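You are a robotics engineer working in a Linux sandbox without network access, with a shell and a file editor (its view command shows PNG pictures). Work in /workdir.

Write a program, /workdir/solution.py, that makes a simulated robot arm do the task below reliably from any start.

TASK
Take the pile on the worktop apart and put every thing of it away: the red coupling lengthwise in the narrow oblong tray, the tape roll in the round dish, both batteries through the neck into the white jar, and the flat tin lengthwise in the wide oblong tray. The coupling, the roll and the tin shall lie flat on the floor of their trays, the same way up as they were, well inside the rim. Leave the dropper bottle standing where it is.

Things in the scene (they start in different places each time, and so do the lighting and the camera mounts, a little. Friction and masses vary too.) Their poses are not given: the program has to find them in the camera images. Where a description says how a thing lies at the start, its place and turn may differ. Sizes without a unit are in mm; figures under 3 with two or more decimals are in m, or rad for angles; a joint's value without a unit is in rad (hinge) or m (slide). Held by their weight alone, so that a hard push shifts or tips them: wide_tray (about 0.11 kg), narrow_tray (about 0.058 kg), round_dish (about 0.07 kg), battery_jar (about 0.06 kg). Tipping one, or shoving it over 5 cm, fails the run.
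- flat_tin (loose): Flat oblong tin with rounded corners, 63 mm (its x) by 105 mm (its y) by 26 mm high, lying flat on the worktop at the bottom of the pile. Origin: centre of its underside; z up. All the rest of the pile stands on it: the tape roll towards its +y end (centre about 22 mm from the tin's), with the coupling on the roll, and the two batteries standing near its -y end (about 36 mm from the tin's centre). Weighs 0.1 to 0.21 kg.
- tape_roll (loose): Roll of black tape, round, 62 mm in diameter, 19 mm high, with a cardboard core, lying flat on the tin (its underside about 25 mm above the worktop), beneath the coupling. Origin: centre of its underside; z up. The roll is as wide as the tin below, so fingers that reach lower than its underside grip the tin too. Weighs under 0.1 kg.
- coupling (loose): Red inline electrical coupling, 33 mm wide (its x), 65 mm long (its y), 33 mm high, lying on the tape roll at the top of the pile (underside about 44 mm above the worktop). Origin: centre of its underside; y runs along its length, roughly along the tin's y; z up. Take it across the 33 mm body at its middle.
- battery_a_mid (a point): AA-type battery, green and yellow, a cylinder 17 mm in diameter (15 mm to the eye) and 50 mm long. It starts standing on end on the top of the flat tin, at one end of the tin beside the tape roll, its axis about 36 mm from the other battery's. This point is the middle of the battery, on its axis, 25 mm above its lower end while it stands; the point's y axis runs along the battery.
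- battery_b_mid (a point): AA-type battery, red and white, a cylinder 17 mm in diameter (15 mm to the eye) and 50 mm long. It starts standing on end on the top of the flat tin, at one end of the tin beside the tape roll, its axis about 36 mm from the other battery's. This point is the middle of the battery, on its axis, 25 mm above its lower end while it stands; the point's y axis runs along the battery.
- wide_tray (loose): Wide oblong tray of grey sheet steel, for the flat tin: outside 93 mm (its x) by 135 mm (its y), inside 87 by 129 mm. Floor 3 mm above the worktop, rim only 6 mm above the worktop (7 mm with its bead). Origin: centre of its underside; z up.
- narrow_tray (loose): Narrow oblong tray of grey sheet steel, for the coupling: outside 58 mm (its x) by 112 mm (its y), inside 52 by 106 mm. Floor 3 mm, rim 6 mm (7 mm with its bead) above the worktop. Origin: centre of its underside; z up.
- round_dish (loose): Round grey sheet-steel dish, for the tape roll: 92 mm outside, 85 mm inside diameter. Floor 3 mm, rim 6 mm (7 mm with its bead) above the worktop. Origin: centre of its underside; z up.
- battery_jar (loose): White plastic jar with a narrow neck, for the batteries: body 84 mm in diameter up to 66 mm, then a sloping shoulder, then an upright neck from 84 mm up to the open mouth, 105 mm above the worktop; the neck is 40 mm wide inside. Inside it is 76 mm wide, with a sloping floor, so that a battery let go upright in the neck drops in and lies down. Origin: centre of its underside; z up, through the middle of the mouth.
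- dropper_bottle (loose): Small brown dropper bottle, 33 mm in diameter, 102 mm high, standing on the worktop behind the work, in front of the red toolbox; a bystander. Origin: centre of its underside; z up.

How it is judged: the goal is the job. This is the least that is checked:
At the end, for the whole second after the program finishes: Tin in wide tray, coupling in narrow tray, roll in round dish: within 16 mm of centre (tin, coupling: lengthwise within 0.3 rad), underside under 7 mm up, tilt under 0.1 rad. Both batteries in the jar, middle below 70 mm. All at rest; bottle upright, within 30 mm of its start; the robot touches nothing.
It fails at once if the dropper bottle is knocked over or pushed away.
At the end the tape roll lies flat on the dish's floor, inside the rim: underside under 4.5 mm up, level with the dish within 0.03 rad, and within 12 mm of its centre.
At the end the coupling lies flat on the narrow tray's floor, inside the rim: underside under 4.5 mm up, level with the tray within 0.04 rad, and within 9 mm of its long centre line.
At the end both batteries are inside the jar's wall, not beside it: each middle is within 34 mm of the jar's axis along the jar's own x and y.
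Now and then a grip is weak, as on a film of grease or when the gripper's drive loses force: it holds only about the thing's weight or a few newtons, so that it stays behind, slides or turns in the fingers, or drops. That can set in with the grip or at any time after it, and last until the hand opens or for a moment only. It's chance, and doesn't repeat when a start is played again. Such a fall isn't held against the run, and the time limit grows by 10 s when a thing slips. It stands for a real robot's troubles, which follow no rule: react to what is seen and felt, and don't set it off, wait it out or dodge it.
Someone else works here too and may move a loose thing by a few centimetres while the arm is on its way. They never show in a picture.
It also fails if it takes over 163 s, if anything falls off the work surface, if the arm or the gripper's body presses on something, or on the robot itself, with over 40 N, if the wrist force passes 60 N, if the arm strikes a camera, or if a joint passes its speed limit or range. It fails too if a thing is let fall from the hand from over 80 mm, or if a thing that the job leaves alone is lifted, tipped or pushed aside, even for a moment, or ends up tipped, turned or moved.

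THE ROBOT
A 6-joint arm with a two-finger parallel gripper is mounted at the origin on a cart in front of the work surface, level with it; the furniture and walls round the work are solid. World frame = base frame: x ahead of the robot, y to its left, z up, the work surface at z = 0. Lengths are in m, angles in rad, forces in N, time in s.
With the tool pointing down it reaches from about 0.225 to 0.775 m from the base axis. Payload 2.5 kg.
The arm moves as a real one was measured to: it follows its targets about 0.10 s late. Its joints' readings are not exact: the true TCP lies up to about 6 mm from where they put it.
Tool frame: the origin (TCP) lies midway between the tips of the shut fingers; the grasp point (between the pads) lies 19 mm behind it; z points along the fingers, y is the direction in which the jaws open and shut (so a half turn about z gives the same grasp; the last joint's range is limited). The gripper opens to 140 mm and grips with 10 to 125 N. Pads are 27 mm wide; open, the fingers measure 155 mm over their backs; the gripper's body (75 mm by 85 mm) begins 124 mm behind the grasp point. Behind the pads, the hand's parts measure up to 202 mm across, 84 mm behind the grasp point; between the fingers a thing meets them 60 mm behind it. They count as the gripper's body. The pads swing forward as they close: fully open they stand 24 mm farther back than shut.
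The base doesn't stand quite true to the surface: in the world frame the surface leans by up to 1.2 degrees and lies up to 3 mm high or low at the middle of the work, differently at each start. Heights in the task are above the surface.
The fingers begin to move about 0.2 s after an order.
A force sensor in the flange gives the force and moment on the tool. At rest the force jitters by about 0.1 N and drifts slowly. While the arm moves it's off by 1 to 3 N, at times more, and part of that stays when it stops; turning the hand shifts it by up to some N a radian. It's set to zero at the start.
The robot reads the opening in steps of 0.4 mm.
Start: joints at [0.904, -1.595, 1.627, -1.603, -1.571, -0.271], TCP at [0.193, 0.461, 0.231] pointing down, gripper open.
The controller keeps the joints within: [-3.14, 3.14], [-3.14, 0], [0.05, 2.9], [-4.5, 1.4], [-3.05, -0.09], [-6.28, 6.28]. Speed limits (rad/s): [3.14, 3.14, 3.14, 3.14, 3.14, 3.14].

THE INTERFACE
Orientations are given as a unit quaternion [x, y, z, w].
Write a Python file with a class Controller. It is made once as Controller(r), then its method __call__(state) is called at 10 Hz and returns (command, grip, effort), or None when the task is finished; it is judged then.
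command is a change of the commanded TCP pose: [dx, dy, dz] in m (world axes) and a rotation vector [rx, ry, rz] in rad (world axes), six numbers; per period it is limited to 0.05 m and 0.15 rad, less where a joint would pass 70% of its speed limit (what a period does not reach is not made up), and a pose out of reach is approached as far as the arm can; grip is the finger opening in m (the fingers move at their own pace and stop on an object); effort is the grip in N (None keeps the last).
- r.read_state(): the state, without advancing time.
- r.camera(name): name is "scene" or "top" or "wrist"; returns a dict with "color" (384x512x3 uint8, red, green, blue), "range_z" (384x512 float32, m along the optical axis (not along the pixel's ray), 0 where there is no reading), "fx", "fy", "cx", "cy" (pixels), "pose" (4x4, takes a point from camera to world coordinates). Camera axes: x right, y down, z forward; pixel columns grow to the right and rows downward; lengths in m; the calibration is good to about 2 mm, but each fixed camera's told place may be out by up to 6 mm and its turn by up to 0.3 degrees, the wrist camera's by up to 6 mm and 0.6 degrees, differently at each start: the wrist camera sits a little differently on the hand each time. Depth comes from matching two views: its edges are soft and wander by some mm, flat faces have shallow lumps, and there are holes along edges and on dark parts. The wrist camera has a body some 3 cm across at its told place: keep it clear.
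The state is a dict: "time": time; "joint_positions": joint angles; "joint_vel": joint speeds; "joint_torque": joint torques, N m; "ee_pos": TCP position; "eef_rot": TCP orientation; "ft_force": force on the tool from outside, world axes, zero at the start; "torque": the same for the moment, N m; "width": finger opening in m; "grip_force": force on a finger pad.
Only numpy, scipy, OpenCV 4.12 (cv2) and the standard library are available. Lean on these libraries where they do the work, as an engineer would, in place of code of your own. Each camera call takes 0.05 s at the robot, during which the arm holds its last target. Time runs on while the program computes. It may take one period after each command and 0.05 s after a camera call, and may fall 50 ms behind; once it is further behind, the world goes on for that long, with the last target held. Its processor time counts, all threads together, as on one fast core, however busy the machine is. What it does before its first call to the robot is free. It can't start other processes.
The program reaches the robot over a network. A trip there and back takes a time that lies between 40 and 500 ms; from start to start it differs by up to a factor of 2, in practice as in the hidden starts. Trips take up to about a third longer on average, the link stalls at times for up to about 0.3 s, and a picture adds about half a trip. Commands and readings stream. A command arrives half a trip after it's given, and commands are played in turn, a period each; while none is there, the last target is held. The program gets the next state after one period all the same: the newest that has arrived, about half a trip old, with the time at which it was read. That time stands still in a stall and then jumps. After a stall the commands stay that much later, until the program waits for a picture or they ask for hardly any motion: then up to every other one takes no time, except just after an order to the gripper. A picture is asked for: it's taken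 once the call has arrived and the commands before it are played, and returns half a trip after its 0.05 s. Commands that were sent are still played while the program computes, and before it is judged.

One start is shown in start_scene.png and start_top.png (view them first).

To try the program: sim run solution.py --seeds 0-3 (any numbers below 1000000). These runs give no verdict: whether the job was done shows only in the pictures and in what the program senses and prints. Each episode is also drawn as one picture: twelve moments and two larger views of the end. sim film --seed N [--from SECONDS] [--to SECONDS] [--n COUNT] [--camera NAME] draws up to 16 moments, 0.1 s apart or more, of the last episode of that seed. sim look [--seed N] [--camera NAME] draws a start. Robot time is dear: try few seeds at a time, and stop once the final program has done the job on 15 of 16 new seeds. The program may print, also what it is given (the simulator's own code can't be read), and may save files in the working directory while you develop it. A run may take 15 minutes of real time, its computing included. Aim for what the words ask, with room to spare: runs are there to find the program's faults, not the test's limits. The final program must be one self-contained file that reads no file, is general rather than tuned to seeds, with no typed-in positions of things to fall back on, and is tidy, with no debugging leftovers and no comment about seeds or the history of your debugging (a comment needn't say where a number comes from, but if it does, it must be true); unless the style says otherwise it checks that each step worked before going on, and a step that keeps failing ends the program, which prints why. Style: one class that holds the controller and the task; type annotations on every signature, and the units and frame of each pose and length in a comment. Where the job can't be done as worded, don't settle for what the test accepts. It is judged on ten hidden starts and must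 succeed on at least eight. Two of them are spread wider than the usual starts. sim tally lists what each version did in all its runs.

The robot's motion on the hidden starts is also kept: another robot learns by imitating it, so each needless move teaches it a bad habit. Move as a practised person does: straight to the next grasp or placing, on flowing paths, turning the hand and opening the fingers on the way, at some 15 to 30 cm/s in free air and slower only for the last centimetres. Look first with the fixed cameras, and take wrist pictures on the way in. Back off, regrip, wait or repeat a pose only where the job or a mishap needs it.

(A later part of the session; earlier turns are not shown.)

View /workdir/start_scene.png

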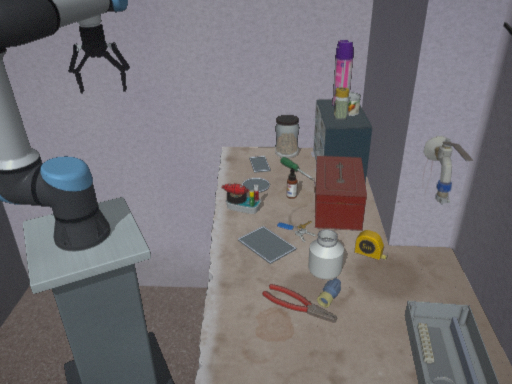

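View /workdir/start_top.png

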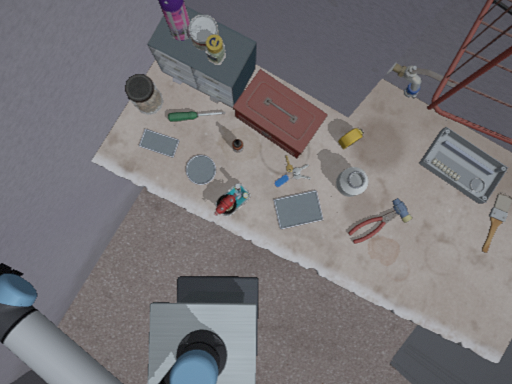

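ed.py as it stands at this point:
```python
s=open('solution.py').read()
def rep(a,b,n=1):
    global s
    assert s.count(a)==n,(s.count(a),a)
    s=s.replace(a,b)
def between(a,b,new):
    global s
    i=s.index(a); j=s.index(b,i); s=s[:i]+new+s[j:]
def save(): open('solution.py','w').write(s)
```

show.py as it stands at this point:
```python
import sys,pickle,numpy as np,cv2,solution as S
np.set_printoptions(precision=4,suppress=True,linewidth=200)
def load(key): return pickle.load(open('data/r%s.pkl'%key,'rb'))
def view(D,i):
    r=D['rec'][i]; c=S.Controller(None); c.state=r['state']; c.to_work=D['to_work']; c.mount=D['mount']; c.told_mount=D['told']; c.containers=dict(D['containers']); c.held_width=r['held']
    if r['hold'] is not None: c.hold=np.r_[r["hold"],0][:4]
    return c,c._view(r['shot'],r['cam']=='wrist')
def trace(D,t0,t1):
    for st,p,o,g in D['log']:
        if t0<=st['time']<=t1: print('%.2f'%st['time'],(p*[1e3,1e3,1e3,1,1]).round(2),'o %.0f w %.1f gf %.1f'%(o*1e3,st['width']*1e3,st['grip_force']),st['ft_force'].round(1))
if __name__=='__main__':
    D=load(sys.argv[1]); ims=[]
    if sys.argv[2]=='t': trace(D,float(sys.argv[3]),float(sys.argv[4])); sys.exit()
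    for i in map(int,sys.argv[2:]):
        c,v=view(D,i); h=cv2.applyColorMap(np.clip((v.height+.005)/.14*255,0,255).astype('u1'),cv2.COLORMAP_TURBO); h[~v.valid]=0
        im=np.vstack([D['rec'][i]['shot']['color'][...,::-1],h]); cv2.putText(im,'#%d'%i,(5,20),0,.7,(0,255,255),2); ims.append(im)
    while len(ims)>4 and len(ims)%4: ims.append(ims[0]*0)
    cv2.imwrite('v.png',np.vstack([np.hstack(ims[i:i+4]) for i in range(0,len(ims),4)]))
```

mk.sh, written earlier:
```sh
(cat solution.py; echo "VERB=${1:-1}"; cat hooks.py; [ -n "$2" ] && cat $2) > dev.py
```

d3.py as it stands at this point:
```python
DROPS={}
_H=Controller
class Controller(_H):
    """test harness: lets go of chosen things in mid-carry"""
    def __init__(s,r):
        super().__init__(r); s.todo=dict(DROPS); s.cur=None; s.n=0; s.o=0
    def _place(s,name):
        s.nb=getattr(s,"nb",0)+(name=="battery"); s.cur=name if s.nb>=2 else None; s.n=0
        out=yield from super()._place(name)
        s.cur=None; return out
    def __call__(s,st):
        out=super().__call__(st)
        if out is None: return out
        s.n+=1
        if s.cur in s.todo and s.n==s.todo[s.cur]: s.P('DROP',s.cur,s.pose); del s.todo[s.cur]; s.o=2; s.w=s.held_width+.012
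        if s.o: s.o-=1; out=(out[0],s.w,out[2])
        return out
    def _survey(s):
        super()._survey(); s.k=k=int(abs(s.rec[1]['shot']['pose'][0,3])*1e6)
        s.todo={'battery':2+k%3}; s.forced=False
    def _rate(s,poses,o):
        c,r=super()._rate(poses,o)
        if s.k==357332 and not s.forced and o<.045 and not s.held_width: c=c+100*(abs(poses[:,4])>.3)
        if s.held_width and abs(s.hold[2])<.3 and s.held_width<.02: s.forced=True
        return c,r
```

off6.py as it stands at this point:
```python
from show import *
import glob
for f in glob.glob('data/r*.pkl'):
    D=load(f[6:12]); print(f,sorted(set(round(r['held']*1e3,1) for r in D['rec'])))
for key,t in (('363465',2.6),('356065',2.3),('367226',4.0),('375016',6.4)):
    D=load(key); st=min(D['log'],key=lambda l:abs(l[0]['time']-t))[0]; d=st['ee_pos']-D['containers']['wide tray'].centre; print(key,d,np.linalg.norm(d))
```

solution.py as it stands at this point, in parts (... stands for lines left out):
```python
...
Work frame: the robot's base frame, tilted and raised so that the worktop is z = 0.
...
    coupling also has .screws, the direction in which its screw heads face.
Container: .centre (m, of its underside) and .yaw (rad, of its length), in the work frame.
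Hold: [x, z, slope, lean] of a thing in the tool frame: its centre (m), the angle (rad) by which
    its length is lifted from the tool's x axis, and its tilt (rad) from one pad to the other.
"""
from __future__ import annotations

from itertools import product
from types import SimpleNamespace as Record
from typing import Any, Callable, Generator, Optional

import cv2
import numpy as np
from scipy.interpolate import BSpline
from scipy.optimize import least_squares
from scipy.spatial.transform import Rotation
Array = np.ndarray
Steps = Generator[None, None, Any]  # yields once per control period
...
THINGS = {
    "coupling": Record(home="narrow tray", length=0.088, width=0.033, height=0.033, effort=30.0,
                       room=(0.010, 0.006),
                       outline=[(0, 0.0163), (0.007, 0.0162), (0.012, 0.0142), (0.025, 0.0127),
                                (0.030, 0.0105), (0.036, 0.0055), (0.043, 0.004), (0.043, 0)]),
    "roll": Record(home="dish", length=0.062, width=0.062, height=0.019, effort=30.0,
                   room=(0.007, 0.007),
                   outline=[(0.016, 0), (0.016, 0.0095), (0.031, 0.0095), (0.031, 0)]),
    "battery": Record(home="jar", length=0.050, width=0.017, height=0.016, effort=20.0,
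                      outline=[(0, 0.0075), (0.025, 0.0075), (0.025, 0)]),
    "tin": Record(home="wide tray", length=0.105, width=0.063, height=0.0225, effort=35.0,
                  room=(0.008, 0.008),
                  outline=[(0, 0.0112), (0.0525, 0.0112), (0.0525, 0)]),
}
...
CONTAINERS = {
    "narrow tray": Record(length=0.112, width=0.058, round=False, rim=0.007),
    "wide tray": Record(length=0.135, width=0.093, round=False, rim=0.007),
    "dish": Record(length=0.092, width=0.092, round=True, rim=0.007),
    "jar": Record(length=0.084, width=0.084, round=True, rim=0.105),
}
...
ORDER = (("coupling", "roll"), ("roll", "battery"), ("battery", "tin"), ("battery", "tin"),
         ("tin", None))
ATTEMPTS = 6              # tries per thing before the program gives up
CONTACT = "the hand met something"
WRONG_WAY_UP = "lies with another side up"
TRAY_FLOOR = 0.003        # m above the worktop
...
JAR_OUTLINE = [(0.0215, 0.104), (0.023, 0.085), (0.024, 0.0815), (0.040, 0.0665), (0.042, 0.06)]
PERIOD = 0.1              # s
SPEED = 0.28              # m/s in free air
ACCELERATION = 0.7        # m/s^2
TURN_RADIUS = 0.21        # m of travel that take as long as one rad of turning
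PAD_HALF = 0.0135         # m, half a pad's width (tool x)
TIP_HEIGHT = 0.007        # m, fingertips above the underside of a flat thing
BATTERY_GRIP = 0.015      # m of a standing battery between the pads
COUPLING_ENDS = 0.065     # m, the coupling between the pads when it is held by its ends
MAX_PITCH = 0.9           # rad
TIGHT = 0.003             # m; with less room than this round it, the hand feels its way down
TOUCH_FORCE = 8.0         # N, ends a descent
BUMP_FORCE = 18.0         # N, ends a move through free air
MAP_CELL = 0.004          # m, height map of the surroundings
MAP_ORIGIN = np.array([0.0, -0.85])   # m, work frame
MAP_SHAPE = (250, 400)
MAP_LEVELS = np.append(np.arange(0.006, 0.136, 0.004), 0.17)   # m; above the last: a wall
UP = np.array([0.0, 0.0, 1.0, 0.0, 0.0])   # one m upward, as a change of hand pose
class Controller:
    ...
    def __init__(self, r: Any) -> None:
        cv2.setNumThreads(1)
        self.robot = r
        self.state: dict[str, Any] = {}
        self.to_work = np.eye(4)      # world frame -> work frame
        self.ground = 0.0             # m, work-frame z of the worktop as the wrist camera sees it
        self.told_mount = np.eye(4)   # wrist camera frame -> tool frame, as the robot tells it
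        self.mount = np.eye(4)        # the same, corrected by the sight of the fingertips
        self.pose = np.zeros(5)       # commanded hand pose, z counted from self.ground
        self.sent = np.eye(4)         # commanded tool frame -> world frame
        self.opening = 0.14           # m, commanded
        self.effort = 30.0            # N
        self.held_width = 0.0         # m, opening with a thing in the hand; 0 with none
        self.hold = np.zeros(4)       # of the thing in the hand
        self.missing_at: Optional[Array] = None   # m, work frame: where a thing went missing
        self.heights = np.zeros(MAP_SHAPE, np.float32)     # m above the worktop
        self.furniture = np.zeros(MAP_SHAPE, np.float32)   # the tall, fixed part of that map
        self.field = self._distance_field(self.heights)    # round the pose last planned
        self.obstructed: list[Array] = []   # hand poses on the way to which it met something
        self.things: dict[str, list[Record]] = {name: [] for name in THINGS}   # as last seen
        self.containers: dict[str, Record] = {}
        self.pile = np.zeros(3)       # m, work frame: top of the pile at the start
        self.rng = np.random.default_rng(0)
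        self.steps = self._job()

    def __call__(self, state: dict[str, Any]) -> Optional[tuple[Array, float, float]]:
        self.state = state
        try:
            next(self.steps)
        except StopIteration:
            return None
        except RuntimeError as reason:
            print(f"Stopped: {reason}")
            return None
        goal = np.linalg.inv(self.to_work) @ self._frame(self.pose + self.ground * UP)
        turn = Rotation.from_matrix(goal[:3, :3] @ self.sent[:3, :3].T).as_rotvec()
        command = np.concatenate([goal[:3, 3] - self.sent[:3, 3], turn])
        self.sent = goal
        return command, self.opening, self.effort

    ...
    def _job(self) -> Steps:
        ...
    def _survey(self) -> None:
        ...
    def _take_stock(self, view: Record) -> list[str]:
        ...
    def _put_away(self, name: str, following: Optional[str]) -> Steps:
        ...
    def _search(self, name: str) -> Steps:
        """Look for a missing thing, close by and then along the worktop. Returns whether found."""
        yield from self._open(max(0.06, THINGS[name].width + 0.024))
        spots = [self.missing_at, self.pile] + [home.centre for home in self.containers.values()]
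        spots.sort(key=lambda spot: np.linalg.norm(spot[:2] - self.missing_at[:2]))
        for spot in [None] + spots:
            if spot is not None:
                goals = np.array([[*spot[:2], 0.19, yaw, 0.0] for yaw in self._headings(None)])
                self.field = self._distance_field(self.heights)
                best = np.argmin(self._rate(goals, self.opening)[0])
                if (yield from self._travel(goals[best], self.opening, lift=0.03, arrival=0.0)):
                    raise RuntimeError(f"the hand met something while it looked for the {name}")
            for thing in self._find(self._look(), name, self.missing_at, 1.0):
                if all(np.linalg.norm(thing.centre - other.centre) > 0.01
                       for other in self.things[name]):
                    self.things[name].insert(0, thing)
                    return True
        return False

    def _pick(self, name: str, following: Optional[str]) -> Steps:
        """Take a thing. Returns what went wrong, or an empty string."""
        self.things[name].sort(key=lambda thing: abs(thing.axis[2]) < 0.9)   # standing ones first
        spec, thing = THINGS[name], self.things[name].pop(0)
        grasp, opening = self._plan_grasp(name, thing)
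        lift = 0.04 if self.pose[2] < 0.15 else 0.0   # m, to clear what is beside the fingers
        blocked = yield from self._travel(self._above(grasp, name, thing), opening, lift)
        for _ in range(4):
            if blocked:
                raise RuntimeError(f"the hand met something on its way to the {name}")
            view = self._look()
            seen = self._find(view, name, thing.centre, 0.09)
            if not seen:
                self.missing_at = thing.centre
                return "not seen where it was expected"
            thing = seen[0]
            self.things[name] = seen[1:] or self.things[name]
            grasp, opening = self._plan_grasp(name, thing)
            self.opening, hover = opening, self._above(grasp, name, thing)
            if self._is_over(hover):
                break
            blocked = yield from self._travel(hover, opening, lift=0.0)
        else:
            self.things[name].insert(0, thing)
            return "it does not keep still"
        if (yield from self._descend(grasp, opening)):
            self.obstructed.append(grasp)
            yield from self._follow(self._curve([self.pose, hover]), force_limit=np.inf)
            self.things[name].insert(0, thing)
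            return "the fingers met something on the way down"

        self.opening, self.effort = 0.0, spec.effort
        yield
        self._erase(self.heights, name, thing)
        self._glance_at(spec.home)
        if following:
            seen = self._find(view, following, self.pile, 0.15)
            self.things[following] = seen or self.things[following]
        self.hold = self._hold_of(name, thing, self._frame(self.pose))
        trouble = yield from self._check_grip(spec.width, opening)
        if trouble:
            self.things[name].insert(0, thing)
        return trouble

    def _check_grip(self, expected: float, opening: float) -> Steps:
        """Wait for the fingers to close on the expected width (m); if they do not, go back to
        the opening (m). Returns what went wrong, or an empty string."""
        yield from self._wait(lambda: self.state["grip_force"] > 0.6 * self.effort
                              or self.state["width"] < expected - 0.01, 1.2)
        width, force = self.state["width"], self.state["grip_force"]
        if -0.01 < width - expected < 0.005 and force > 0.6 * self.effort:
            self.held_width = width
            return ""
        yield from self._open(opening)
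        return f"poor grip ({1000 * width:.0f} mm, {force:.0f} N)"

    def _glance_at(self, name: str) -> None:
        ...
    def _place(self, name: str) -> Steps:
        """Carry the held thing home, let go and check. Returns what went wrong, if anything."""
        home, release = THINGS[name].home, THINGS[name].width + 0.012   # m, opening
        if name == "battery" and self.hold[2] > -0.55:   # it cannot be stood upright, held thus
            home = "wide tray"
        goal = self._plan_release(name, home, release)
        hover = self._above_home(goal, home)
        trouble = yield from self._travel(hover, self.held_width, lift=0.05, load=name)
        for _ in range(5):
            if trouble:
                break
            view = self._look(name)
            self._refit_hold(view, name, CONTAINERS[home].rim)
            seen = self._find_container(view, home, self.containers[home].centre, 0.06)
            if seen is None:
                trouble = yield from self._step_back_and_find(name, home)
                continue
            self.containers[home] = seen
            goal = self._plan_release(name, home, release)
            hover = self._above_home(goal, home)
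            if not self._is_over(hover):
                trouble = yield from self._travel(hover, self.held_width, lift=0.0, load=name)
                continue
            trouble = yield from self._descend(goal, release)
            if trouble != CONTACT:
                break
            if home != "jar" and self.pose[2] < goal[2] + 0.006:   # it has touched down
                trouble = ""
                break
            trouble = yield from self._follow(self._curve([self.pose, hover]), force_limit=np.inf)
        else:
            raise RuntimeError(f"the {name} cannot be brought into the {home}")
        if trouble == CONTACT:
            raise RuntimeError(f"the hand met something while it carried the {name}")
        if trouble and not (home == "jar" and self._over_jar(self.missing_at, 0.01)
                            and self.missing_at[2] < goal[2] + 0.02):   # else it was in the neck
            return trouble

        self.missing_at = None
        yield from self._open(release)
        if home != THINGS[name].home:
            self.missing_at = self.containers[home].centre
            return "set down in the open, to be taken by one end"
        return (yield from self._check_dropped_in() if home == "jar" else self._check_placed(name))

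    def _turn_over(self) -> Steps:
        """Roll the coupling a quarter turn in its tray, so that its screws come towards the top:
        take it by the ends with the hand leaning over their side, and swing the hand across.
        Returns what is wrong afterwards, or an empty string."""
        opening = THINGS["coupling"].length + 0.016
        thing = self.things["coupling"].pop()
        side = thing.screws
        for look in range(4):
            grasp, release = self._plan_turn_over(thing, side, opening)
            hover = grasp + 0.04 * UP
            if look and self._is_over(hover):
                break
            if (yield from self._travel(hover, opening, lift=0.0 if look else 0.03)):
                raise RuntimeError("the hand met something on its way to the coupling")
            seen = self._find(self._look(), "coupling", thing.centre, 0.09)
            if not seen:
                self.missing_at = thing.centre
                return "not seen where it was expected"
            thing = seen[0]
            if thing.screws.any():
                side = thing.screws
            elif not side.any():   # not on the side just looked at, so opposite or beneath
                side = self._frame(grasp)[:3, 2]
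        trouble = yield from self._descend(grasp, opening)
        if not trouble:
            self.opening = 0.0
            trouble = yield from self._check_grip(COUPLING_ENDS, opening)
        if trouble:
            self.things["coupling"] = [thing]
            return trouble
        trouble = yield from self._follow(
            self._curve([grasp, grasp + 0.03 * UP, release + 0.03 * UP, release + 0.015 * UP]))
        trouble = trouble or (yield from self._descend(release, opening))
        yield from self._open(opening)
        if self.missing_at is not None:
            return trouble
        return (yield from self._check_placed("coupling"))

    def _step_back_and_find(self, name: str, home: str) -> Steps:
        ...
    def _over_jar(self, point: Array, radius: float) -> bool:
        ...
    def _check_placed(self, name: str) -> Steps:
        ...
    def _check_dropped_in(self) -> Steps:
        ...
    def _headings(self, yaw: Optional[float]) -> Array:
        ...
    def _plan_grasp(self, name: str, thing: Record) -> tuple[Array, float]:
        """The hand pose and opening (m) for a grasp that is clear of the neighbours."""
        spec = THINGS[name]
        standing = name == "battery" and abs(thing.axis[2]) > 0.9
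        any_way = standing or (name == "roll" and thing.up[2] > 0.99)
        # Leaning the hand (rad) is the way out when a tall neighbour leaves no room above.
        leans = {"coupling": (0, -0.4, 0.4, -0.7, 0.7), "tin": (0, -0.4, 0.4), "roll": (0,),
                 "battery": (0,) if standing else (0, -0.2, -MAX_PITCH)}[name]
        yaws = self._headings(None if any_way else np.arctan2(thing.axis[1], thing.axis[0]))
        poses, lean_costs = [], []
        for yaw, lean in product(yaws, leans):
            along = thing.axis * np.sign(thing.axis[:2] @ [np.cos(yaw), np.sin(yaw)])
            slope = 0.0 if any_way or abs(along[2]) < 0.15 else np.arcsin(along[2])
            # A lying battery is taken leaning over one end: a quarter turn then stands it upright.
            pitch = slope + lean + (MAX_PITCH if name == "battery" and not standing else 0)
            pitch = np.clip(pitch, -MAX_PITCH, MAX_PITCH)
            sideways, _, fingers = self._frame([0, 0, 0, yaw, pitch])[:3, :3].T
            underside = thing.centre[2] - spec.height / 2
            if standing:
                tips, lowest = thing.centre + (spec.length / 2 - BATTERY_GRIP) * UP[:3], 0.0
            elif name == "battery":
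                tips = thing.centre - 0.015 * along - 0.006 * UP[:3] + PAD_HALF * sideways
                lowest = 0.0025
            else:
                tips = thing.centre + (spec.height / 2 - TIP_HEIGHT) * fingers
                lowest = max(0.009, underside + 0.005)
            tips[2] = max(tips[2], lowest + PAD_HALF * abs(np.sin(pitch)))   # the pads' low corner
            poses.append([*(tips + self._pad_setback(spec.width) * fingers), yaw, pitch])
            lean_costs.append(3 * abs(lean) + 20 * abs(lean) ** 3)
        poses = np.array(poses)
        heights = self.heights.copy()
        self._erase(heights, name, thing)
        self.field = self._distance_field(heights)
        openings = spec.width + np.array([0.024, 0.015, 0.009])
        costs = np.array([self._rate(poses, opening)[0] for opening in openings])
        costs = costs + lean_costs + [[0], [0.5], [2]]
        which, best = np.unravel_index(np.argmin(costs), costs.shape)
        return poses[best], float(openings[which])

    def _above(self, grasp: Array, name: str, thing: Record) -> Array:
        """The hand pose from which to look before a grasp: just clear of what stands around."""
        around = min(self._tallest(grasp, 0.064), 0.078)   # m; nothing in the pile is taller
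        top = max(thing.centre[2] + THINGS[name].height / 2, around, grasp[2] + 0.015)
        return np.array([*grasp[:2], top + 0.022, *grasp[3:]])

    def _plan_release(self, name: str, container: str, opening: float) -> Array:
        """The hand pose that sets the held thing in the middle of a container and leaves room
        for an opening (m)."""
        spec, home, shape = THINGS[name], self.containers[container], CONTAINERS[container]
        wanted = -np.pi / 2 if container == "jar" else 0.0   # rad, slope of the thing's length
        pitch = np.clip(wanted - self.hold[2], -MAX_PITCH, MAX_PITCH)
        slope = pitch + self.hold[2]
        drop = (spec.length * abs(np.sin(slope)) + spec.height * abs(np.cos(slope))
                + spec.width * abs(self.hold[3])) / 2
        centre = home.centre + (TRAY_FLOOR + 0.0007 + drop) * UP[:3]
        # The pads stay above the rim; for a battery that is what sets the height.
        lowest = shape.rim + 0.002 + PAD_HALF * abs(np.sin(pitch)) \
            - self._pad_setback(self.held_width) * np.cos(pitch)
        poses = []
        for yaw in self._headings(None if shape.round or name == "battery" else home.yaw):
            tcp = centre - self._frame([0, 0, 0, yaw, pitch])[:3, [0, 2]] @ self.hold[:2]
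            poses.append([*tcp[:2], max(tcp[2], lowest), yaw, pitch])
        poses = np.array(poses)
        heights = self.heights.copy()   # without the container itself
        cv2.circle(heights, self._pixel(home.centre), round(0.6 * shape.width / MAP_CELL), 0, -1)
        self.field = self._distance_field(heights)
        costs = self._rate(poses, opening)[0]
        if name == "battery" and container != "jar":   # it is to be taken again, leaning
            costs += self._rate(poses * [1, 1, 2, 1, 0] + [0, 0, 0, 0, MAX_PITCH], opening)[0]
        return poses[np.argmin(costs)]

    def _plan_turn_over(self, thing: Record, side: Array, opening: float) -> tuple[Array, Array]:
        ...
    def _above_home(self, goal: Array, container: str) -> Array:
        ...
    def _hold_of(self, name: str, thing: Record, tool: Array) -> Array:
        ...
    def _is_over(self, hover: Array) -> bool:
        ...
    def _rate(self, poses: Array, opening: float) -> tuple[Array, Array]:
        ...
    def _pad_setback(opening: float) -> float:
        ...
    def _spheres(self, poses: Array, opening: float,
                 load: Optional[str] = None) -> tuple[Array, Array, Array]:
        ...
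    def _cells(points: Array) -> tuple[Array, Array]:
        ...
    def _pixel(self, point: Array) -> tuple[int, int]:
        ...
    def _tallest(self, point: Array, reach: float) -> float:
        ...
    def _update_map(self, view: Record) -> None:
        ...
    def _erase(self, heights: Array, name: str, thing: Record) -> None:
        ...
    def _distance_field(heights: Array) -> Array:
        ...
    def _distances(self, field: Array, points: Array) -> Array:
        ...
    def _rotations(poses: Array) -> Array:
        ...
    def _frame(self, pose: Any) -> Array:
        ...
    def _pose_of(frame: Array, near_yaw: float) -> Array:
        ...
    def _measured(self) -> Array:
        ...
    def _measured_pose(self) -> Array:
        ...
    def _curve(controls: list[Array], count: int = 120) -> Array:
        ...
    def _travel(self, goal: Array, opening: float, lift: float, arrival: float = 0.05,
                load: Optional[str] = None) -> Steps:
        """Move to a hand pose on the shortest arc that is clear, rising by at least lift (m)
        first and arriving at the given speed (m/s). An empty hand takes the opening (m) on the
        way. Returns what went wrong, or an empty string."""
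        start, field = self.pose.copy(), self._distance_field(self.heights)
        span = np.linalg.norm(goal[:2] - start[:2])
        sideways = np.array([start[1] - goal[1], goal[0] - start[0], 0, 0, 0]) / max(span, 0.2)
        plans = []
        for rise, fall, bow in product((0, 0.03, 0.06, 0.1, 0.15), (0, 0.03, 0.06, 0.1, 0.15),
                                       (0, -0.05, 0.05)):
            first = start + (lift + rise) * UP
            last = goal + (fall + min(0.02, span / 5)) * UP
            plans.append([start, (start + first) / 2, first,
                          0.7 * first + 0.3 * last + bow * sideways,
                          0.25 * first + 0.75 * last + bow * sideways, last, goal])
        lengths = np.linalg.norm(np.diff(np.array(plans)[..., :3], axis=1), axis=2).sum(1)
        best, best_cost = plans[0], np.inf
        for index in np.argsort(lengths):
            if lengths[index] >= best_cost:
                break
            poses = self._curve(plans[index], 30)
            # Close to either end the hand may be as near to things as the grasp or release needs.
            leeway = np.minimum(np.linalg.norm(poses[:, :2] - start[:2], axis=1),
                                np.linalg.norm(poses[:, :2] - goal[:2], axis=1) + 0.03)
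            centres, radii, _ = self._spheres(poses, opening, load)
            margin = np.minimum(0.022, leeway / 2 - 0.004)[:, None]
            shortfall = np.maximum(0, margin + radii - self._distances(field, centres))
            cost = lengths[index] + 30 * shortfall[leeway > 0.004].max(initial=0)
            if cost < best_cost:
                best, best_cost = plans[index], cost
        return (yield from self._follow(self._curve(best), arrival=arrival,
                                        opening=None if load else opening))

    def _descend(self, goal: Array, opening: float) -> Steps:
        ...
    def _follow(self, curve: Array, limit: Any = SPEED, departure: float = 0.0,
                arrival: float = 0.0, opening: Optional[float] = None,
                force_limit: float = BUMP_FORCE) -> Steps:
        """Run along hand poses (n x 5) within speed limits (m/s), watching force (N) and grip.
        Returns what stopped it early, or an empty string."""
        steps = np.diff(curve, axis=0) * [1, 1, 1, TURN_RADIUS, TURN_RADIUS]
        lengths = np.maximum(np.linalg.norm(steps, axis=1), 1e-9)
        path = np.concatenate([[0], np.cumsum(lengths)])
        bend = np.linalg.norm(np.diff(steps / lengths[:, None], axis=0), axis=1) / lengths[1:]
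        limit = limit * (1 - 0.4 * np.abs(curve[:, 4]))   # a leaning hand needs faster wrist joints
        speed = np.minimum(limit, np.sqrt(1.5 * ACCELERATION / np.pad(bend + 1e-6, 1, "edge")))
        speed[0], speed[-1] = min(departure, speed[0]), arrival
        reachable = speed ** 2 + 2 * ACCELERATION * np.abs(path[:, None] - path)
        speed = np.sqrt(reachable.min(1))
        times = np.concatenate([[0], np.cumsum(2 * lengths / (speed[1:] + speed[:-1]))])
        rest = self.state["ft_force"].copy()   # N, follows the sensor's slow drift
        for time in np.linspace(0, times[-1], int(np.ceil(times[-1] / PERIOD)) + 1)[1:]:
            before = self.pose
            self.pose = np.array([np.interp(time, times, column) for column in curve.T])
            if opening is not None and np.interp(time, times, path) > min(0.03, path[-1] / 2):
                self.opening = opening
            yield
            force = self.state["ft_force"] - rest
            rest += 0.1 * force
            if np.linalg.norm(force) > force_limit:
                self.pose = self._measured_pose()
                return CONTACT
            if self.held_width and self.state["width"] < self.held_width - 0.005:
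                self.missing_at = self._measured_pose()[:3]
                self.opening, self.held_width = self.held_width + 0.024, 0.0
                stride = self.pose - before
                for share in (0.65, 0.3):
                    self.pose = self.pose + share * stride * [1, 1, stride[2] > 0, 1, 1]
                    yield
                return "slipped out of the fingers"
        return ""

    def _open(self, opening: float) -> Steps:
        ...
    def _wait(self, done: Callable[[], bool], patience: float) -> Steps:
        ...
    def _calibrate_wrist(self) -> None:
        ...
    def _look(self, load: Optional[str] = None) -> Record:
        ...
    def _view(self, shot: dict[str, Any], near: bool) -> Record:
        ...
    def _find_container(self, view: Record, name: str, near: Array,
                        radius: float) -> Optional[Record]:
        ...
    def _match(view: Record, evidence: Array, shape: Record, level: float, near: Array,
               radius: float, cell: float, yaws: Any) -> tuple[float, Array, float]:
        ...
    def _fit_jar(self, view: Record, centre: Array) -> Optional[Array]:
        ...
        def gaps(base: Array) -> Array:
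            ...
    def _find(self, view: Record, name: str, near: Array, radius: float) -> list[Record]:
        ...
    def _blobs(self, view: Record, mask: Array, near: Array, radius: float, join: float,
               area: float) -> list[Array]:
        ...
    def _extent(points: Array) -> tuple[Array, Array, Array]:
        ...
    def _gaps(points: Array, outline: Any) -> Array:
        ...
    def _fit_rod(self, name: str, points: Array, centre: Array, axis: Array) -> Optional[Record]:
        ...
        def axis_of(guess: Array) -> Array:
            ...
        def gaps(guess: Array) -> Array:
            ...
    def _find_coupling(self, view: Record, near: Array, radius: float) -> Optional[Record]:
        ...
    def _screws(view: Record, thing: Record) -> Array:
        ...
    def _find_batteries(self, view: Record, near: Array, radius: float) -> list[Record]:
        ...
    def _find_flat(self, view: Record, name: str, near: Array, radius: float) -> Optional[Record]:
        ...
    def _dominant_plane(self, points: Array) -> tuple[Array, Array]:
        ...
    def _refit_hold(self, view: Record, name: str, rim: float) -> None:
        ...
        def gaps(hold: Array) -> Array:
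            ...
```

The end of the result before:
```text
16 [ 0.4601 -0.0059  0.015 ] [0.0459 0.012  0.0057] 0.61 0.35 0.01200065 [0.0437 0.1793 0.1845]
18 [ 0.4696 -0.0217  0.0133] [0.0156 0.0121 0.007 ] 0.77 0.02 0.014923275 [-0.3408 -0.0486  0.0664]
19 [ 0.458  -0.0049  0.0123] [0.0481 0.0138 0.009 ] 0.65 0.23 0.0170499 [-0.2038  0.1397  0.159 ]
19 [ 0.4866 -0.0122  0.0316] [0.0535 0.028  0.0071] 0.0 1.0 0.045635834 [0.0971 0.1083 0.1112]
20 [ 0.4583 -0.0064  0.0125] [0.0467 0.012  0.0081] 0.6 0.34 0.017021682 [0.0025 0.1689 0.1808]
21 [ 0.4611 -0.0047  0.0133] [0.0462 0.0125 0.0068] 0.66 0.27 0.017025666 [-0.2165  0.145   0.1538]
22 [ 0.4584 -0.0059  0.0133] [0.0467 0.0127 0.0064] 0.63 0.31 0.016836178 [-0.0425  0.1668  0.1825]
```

```bash
cd /workdir && cat > e.py <<'E'
from ed import *
rep('''        which, best = np.unravel_index(np.argmin(costs), costs.shape)
        return poses[best], float(openings[which])
''','''        which, best = np.unravel_index(np.argmin(costs), costs.shape)
        if name == "battery" and not standing:   # lying along a wall, it has only its ends free
            z = max(0.0025, thing.centre[2] - 0.006) - self._pad_setback(spec.length)
            by_ends = np.array([[*thing.centre[:2], z, yaw + np.pi / 2, 0] for yaw in yaws])
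            end_costs = self._rate(by_ends, spec.length + 0.016)[0] + max(lean_costs)
            if end_costs.min() < costs.min():
                return by_ends[np.argmin(end_costs)], spec.length + 0.016
        return poses[best], float(openings[which])
''')
rep('''        trouble = yield from self._check_grip(spec.width, opening)
        if trouble:
            self.things[name].insert(0, thing)''','''        expected = spec.length if opening > spec.length else spec.width   # m, between the pads
        trouble = yield from self._check_grip(expected, opening)
        if trouble:
            self.things[name].insert(0, thing)''')
rep('''        home, release = THINGS[name].home, THINGS[name].width + 0.012   # m, opening
''','''        home, release = THINGS[name].home, self.held_width + 0.012   # m, opening
        crosswise = self.held_width > THINGS[name].width + 0.01     # a battery held by its ends
''')
rep('''            self._refit_hold(view, name, CONTAINERS[home].rim)
''','''            if not crosswise:
                self._refit_hold(view, name, CONTAINERS[home].rim)
''')
rep('''            costs += self._rate(poses * [1, 1, 2, 1, 0] + [0, 0, 0, 0, MAX_PITCH], opening)[0]
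''','''            turn = np.pi / 2 if opening > spec.length else 0.0   # rad; held by its ends
            costs += self._rate(poses * [1, 1, 2, 1, 0] + [0, 0, 0, turn, MAX_PITCH], 0.04)[0]
''')
rep('''        self.opening, self.effort = 0.0, spec.effort''','''        self.opening, self.effort = 0.0, spec.effort''')
save()
E
python3 e.py; sed 's/and not s.forced and o<.045/and False and o<.045/' d3.py > d4.py; sh mk.sh 1 d4.py && sim run dev.py --seeds 15 2>&1 | cut -c1-220 | (head -3; tail -42)
```

```text
seed 15: ran (47.77 s, 1.08 s of it while the program computed)
  peaks (forces smoothed over 0.04 s; joint_speed as a share of its limit): {'wrist_N': 6.74, 'joint_speed': 0.45}
  printed:
[37.5] #20 jar [516.5  15.1] d[4.3 1.5] yaw 0.000 score 0.59
      [37.5] descend [ 0.5154  0.0092  0.159  -0.9484 -0.6708] [ 0.5196  0.0107  0.1155 -0.9484 -0.6708] open 0.0 room 0.0784
      [40.8] #22 tin [ 526.9 -114.5   11.6] d[0.5 1.7 0.1] axis[-0.14  0.99 -0.  ] tilt 0.001
      [40.8] descend [ 0.5264 -0.1161  0.0495 -1.4316  0.    ] [ 0.5269 -0.1145  0.0055 -1.4347  0.    ] open 0.087 room 0.0121
      [41.9] #23 wide tray [591.2 131.2] d[0. 0.] yaw 1.208 score 0.81
      [44.2] #24 hold [ 0.    -0.006 -0.     0.   ] [ 0.    -0.006 -0.     0.   ]
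      [44.2] #24 wide tray [588.2 129.4] d[-3.  -1.8] yaw 1.238 score 0.40
      [44.2] descend [ 0.5912  0.1312  0.0547 -1.9335  0.    ] [ 0.5882  0.1294  0.0089 -1.9035  0.    ] open 0.0 room 0.0236
      [45.6] #25 tin [587.9 129.   14.6] d[-0.3 -0.4 14.6] axis[ 0.33  0.94 -0.  ] tilt 0.002
      [45.6] #25 wide tray [588.2 130.6] d[0.  1.2] yaw 1.238 score 0.54
    Everything is put away.
    key 357332 rooms [13, 15, 19, 53, 14, 85, 30, 3, 78, 12, 24] cpu top [0.13 0.08 0.08 0.07]
seed 15 drawn, picture: /workdir/pics/film_40_15.png
1 run
```

```bash
cd /workdir && sed '/def _rate/,$d' d3.py > d5.py && cat >> d5.py <<'E'
    force=False
    def _plan_grasp(s,name,t):
        s.force = name=='battery' and abs(t.axis[2])<.9 and not s.forced
        o=super()._plan_grasp(name,t); s.force=False; return o
    def _rate(s,poses,o):
        c,r=super()._rate(poses,o)
        if s.force and o<.06: c=c+100
        if .04<s.held_width<.055: s.forced=True
        return c,r
E
sh mk.sh 1 d5.py && sim run dev.py --seeds 15 > o.txt 2>&1; head -3 o.txt; sed -n '/DROP/,$p' o.txt | cut -c1-200
```

```text
seed 15: ran (44.9 s, 1.24 s of it while the program computed)
  peaks (forces smoothed over 0.04 s; joint_speed as a share of its limit): {'wrist_N': 6.62, 'joint_speed': 0.44}
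  printed:
      [23.1] DROP battery [ 0.5052 -0.0797  0.1122  1.4944  0.    ]
    23.9 s, battery: slipped out of the fingers
      [24.5] #15 battery NONE
      [25.6] #16 battery [434.7 -50.3   7.8] d[ -74.1  -11.4 -151.8] axis[-0.89  0.45 -0.  ] tilt 0.004
      [26.8] #17 battery [432.4 -47.    7.9] d[-2.3  3.3  0.1] axis[-0.9   0.43  0.  ] tilt 0.002
      [26.8] descend [ 0.4347 -0.0503  0.1001  1.0996  0.    ] [ 0.4324 -0.047   0.0006  1.1274  0.    ] open 0.066 room 0.0307
      [28.1] #17 tin [ 527.4 -113.3   11.5] d[ -6.5  32.4 -44.4] axis[-0.14  0.99 -0.  ] tilt 0.003
      [30.8] #18 wide tray [588.2 130. ] d[-3.  -1.2] yaw 1.208 score 0.79
      [30.8] descend [0.5912 0.1312 0.0526 0.342  0.    ] [0.5882 0.13   0.0072 0.342  0.    ] open 0.0 room 0.0209
    32.0 s, battery: set down in the open, to be taken by one end
      [32.1] #19 battery [589.7 128.6  10.9] d[ 1.5 -1.4 10.9] axis[-0.34  0.94  0.  ] tilt 0.001
      [34.8] #20 battery [590.4 132.   10.3] d[ 0.8  3.5 -0.6] axis[-0.35  0.94 -0.01] tilt 0.008
      [34.8] descend [0.5919 0.1223 0.0497 1.9182 0.9   ] [0.5927 0.1258 0.015  1.9253 0.9   ] open 0.041 room 0.0146
      [35.8] #20 tin NONE
      [38.7] #21 hold [ 0.0004  0.0082 -0.9     0.    ] [ 0.0004  0.0082 -0.9     0.    ]
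      [38.7] #21 jar [515.   13.8] d[ 2.3 -0. ] yaw 0.000 score 0.60
      [38.7] descend [ 0.5111  0.0183  0.1653  1.9253 -0.6708] [ 0.5134  0.0182  0.1155  1.9253 -0.6708] open 0.0 room 0.1140
      [42.1] #23 tin [ 527.1 -115.1   11.5] d[-0.3 -1.8  0.1] axis[-0.14  0.99 -0.  ] tilt 0.002
      [42.1] descend [ 0.5274 -0.1133  0.0474  1.7115  0.    ] [ 0.5271 -0.1151  0.0055  1.7136  0.    ] open 0.087 room 0.0123
    Stopped: the hand met something while it carried the tin
    key 357332 rooms [13, 15, 19, 53, 11, 90, 40, 31, 21, 15, 114, 12] cpu top [0.12 0.08 0.08 0.07]
seed 15 drawn, picture: /workdir/pics/film_41_15.png
1 run
```

```bash
cd /workdir && python3 show.py 357332 t 38 46
```

View /workdir/pics/film_41_15.png

```text
38.04 [514.63  22.94 172.64   1.93  -0.6 ] o 0 w 14.7 gf 19.9 [-1.6  0.  -0.2]
38.13 [511.77  19.17 168.79   1.93  -0.66] o 0 w 14.7 gf 19.9 [-2.4  0.2 -0.5]
38.23 [511.07  18.25 161.65   1.93  -0.67] o 0 w 14.7 gf 19.9 [-1.5 -0.4  0.7]
38.34 [512.46  18.22 158.03   1.93  -0.67] o 0 w 14.7 gf 19.9 [-1.9 -0.6 -0.5]
38.85 [513.05  18.21 149.21   1.93  -0.67] o 0 w 14.7 gf 19.9 [-1.9 -0.3 -0.7]
38.95 [513.27  18.2  140.47   1.93  -0.67] o 0 w 14.7 gf 19.9 [-2.  -0.7 -0.3]
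39.05 [513.34  18.2  133.32   1.93  -0.67] o 0 w 14.7 gf 19.9 [-1.2 -0.3 -0.9]
39.15 [513.36  18.2  127.88   1.93  -0.67] o 0 w 14.7 gf 19.9 [-2.3  0.6 -0.9]
39.25 [513.37  18.2  123.73   1.93  -0.67] o 0 w 14.7 gf 19.9 [-2.  -0.4 -1.4]
39.34 [513.37  18.2  120.57   1.93  -0.67] o 0 w 14.7 gf 19.9 [-2.  -0.1 -1.6]
39.46 [513.37  18.2  118.16   1.93  -0.67] o 0 w 14.7 gf 19.9 [-2.1 -0.6 -1.5]
39.55 [513.37  18.2  116.33   1.93  -0.67] o 0 w 14.7 gf 19.9 [-1.9 -0.2 -1. ]
39.66 [513.37  18.2  115.46   1.93  -0.67] o 0 w 14.7 gf 19.9 [-1.9 -0.8 -1.3]
39.76 [513.37  18.2  115.46   1.93  -0.67] o 27 w 14.7 gf 19.9 [-1.9 -0.2 -0.8]
39.85 [513.37  18.2  115.46   1.93  -0.67] o 27 w 14.7 gf 19.9 [-1.8 -0.4 -1. ]
39.95 [513.37  18.2  115.46   1.93  -0.67] o 27 w 14.7 gf 19.9 [-2.  -0.7 -1. ]
40.05 [513.37  18.2  115.46   1.93  -0.67] o 27 w 18.9 gf 0.0 [-1.9 -0.3 -0.6]
40.16 [513.37  18.2  115.46   1.93  -0.67] o 27 w 26.8 gf 0.0 [-1.8 -0.5 -0.4]
40.26 [513.37  18.2  118.43   1.93  -0.67] o 27 w 26.8 gf 0.0 [-1.8 -0.3 -0.6]
40.56 [513.38  18.1  128.05   1.93  -0.67] o 27 w 26.8 gf 0.0 [-1.7 -0.3 -1. ]
40.65 [513.53  16.68 140.8    1.92  -0.66] o 27 w 26.8 gf 0.0 [-2.3 -0.3 -1.3]
40.75 [514.05  11.84 145.77   1.91  -0.64] o 87 w 26.8 gf 0.0 [-2.2  0.1 -2.4]
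40.85 [515.04   2.55 143.43   1.9   -0.59] o 87 w 26.8 gf 0.0 [-1.7 -0.3 -0.6]
40.95 [516.36  -9.92 136.44   1.88  -0.53] o 87 w 26.8 gf 0.0 [-1.1  0.6 -1.2]
41.05 [517.76 -23.07 127.94   1.86  -0.46] o 87 w 30.6 gf 0.0 [-2.6  0.4 -1.4]
41.16 [519.2  -36.63 119.02   1.84  -0.39] o 87 w 57.5 gf 0.0 [-2.2  0.8 -1.3]
41.25 [520.69 -50.64 109.78   1.81  -0.32] o 87 w 80.5 gf 0.0 [-1.1  0.4 -0.9]
41.36 [522.23 -65.14 100.24   1.79  -0.25] o 87 w 86.9 gf 0.0 [-1.6  2.8 -0. ]
41.45 [523.83 -80.12  90.37   1.77  -0.17] o 87 w 86.9 gf 0.0 [-1.6  1.2 -0.9]
41.55 [525.44 -95.3   79.69   1.74  -0.09] o 87 w 86.9 gf 0.0 [-1.6  1.5 -0.3]
41.65 [ 526.67 -106.82   68.11    1.72   -0.03] o 87 w 86.9 gf 0.0 [-1.6  0.7 -0.7]
41.75 [ 527.25 -112.34   56.41    1.71   -0.  ] o 87 w 86.9 gf 0.0 [-1.3  0.5  1.2]
41.86 [ 527.35 -113.27   48.54    1.71    0.  ] o 87 w 86.9 gf 0.0 [-1.4 -1.2  1.5]
41.96 [ 527.16 -114.49   40.06    1.71    0.  ] o 87 w 86.9 gf 0.0 [-1.9 -1.4  1.3]
42.30 [ 527.08 -114.97   28.7     1.71    0.  ] o 87 w 86.9 gf 0.0 [-1.3  0.1  0.8]
42.41 [ 527.07 -115.07   20.07    1.71    0.  ] o 87 w 86.9 gf 0.0 [-1.6  0.2  1. ]
42.50 [ 527.06 -115.09   14.09    1.71    0.  ] o 87 w 86.9 gf 0.0 [-1.7 -0.3  0.9]
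42.60 [ 527.06 -115.09    9.94    1.71    0.  ] o 87 w 86.9 gf 0.0 [-1.8  0.9  0.7]
42.70 [ 527.06 -115.09    7.06    1.71    0.  ] o 87 w 86.9 gf 0.0 [-1.7  0.8  0.6]
42.76 [ 527.06 -115.09    5.52    1.71    0.  ] o 87 w 86.9 gf 0.0 [-1.7 -0.2  0.3]
42.90 [ 527.06 -115.09    5.52    1.71    0.  ] o 0 w 86.9 gf 0.0 [-1.   0.5  0.5]
43.00 [ 527.06 -115.09    5.52    1.71    0.  ] o 0 w 86.9 gf 0.0 [-1.4  0.4  0.5]
43.10 [ 527.06 -115.09    5.52    1.71    0.  ] o 0 w 86.9 gf 0.0 [-1.5  0.3  0.5]
43.20 [ 527.06 -115.09    5.52    1.71    0.  ] o 0 w 84.7 gf 0.0 [-1.2  0.2  0.7]
43.31 [ 527.06 -115.09   10.52    1.71   -0.  ] o 0 w 59.0 gf 26.2 [-2.9  3.4 26.5]
43.41 [ 527.27 -115.23    5.82    1.71   -0.  ] o 0 w 58.2 gf 35.0 [-1.6  0.2  4.9]
```

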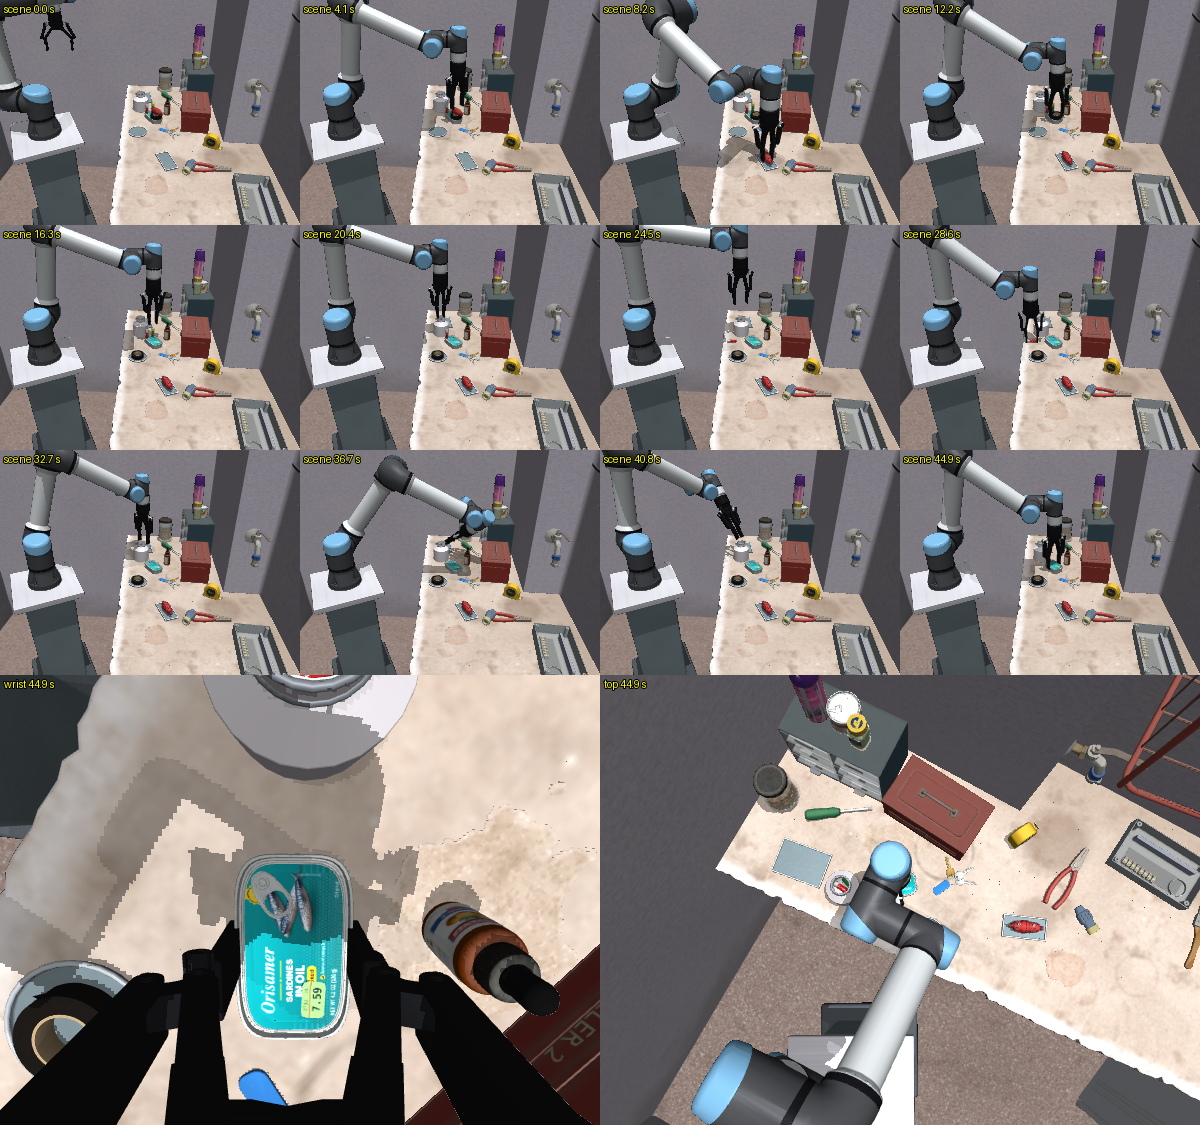

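```bash
cd /workdir && cat > e.py <<'E'
from ed import *
rep('from itertools import product\n','from collections import deque\nfrom itertools import product\n')
rep('''        self.to_work = np.eye(4)      # world''','''        self.forces: deque[Array] = deque(maxlen=7)   # N, world axes: the latest wrist readings
        self.to_work = np.eye(4)      # world''')
rep('''        self.state = state
        try:''','''        self.state = state
        self.forces.append(state["ft_force"])
        try:''')
rep('''        rest = self.state["ft_force"].copy()   # N, follows the sensor's slow drift
''','''        rest = np.median(self.forces, axis=0)   # N, follows the sensor's slow drift
''')
rep('''        yield from self._wait(lambda: self.state["grip_force"] > 0.6 * self.effort
                              or self.state["width"] < expected - 0.01, 1.2)
''','''        rest = np.median(self.forces, axis=0)   # N; the closing fingers jolt the force sensor
        yield from self._wait(lambda: self.state["width"] < expected - 0.01 or (
            self.state["grip_force"] > 0.6 * self.effort
            and np.linalg.norm(self.state["ft_force"] - rest) < TOUCH_FORCE), 1.2)
''')
rep('''        """Move to a hand pose on the shortest arc that is clear, rising by at least lift (m)
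        first and arriving at the given speed (m/s). An empty hand takes the opening (m) on the
        way. Returns what went wrong, or an empty string."""
        start,''','''        """Move to a hand pose, rising by at least lift (m) first and arriving at the given speed
        (m/s). An empty hand takes the opening (m) on the way. Returns an empty string, unless
        the load is lost."""
        for _ in range(3):
            trouble = yield from self._follow(self._plan_path(goal, opening, lift, load),
                                              arrival=arrival, opening=None if load else opening)
            if trouble != CONTACT:
                return trouble
            print(f"{self.state['time']:.1f} s: {trouble}, rising to look")
            trouble = yield from self._follow(self._curve([self.pose, self.pose + 0.04 * UP]),
                                              force_limit=np.inf)
            if trouble:
                return trouble
            self._look(load)
        raise RuntimeError("the hand keeps meeting something on its way")

    def _plan_path(self, goal: Array, opening: float, lift: float, load: Optional[str]) -> Array:
        """Hand poses (n x 5) along the shortest arc to a hand pose that rises by at least lift
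        (m) first and is clear at the given opening (m)."""
        start,''')
rep('''        return (yield from self._follow(self._curve(best), arrival=arrival,
                                        opening=None if load else opening))
''','''        return self._curve(best)
''')
rep('''                if (yield from self._travel(goals[best], self.opening, lift=0.03, arrival=0.0)):
                    raise RuntimeError(f"the hand met something while it looked for the {name}")
''','''                yield from self._travel(goals[best], self.opening, lift=0.03, arrival=0.0)
''')
rep('''        blocked = yield from self._travel(self._above(grasp, name, thing), opening, lift)
        for _ in range(4):
            if blocked:
                raise RuntimeError(f"the hand met something on its way to the {name}")
''','''        yield from self._travel(self._above(grasp, name, thing), opening, lift)
        for _ in range(4):
''')
rep('''            blocked = yield from self._travel(hover, opening, lift=0.0)''','''            yield from self._travel(hover, opening, lift=0.0)''')
rep('''        if trouble == CONTACT:
            raise RuntimeError(f"the hand met something while it carried the {name}")
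''','')
rep('''            if (yield from self._travel(hover, opening, lift=0.0 if look else 0.03)):
                raise RuntimeError("the hand met something on its way to the coupling")
''','''            yield from self._travel(hover, opening, lift=0.0 if look else 0.03)
''')
save()
E
python3 e.py; python3 -m pyflakes solution.py 2>&1 | head; awk 'length>100' solution.py; sed -n 215,325p solution.py
python3 - <<'E'
import sys; sys.path.insert(0,'/workdir')
from show import *
import glob
# single-sample force jumps in all recorded runs
for f in sorted(glob.glob('data/r*.pkl')):
    D=pickle.load(open(f,'rb')); F=np.array([l[0]['ft_force'] for l in D['log']]); 
    from scipy.ndimage import median_filter
    d=np.linalg.norm(F-median_filter(F,(7,1)),axis=1)
    print(f[6:12],[(round(D['log'][i][0]['time'],1),round(d[i]),round(D['log'][i][0]['grip_force']),round(D['log'][i-1][0]['grip_force'])) for i in np.flatnonzero(d>5.5)])
E
```

```text
        lift = 0.04 if self.pose[2] < 0.15 else 0.0   # m, to clear what is beside the fingers
        yield from self._travel(self._above(grasp, name, thing), opening, lift)
        for _ in range(4):
            view = self._look()
            seen = self._find(view, name, thing.centre, 0.09)
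            if not seen:
                self.missing_at = thing.centre
                return "not seen where it was expected"
            thing = seen[0]
            self.things[name] = seen[1:] or self.things[name]
            grasp, opening = self._plan_grasp(name, thing)
            self.opening, hover = opening, self._above(grasp, name, thing)
            if self._is_over(hover):
                break
            yield from self._travel(hover, opening, lift=0.0)
        else:
            self.things[name].insert(0, thing)
            return "it does not keep still"
        if (yield from self._descend(grasp, opening)):
            self.obstructed.append(grasp)
            yield from self._follow(self._curve([self.pose, hover]), force_limit=np.inf)
            self.things[name].insert(0, thing)
            return "the fingers met something on the way down"

        self.opening, self.effort = 0.0, spec.effort
        yield
        self._erase(self.heights, name, thing)
        self._glance_at(spec.home)
        if following:
            seen = self._find(view, following, self.pile, 0.15)
            self.things[following] = seen or self.things[following]
        self.hold = self._hold_of(name, thing, self._frame(self.pose))
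        expected = spec.length if opening > spec.length else spec.width   # m, between the pads
        trouble = yield from self._check_grip(expected, opening)
        if trouble:
            self.things[name].insert(0, thing)
        return trouble

    def _check_grip(self, expected: float, opening: float) -> Steps:
        """Wait for the fingers to close on the expected width (m); if they do not, go back to
        the opening (m). Returns what went wrong, or an empty string."""
        rest = np.median(self.forces, axis=0)   # N; the closing fingers jolt the force sensor
        yield from self._wait(lambda: self.state["width"] < expected - 0.01 or (
            self.state["grip_force"] > 0.6 * self.effort
            and np.linalg.norm(self.state["ft_force"] - rest) < TOUCH_FORCE), 1.2)
        width, force = self.state["width"], self.state["grip_force"]
        if -0.01 < width - expected < 0.005 and force > 0.6 * self.effort:
            self.held_width = width
            return ""
        yield from self._open(opening)
        return f"poor grip ({1000 * width:.0f} mm, {force:.0f} N)"

    def _glance_at(self, name: str) -> None:
        """While the fingers close, see from above whether a container has been moved."""
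        known = self.containers[name]
        if known.seen_close:
            return
        shot = self.robot.camera("top")
        self.state = self.robot.read_state()
        seen = self._find_container(self._view(shot, False), name, known.centre, 0.06)
        if seen and np.linalg.norm(seen.centre - known.centre) > 0.008:
            self.containers[name] = seen

    def _place(self, name: str) -> Steps:
        """Carry the held thing home, let go and check. Returns what went wrong, if anything."""
        home, release = THINGS[name].home, self.held_width + 0.012   # m, opening
        crosswise = self.held_width > THINGS[name].width + 0.01     # a battery held by its ends
        if name == "battery" and self.hold[2] > -0.55:   # it cannot be stood upright, held thus
            home = "wide tray"
        goal = self._plan_release(name, home, release)
        hover = self._above_home(goal, home)
        trouble = yield from self._travel(hover, self.held_width, lift=0.05, load=name)
        for _ in range(5):
            if trouble:
                break
            view = self._look(name)
            if not crosswise:
                self._refit_hold(view, name, CONTAINERS[home].rim)
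            seen = self._find_container(view, home, self.containers[home].centre, 0.06)
            if seen is None:
                trouble = yield from self._step_back_and_find(name, home)
                continue
            self.containers[home] = seen
            goal = self._plan_release(name, home, release)
            hover = self._above_home(goal, home)
            if not self._is_over(hover):
                trouble = yield from self._travel(hover, self.held_width, lift=0.0, load=name)
                continue
            trouble = yield from self._descend(goal, release)
            if trouble != CONTACT:
                break
            if home != "jar" and self.pose[2] < goal[2] + 0.006:   # it has touched down
                trouble = ""
                break
            trouble = yield from self._follow(self._curve([self.pose, hover]), force_limit=np.inf)
        else:
            raise RuntimeError(f"the {name} cannot be brought into the {home}")
        if trouble and not (home == "jar" and self._over_jar(self.missing_at, 0.01)
                            and self.missing_at[2] < goal[2] + 0.02):   # else it was in the neck
            return trouble

        self.missing_at = None
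        yield from self._open(release)
        if home != THINGS[name].home:
            self.missing_at = self.containers[home].centre
            return "set down in the open, to be taken by one end"
        return (yield from self._check_dropped_in() if home == "jar" else self._check_placed(name))

    def _turn_over(self) -> Steps:
        """Roll the coupling a quarter turn in its tray, so that its screws come towards the top:
        take it by the ends with the hand leaning over their side, and swing the hand across.
330107 []
344961 []
345858 [(21.8, 13, 29, 28), (21.9, 14, 30, 29)]
349025 [(8.5, 15, 31, 0), (48.5, 6, 36, 35)]
356065 [(37.7, 7, 36, 35)]
357332 [(28.4, 9, 21, 0), (43.3, 22, 26, 0)]
359231 [(37.6, 21, 44, 42), (37.8, 27, 44, 44), (37.9, 27, 44, 44)]
360443 [(43.2, 8, 36, 35)]
363465 [(4.7, 10, 31, 0), (4.7, 10, 31, 31)]
367226 []
370642 [(14.1, 6, 31, 30)]
373338 [(11.8, 6, 29, 0), (11.9, 6, 29, 29)]
375016 [(33.5, 6, 36, 35), (33.6, 8, 36, 36)]
386397 [(16.2, 6, 30, 0)]
390340 []
398432 []
400329 []
```

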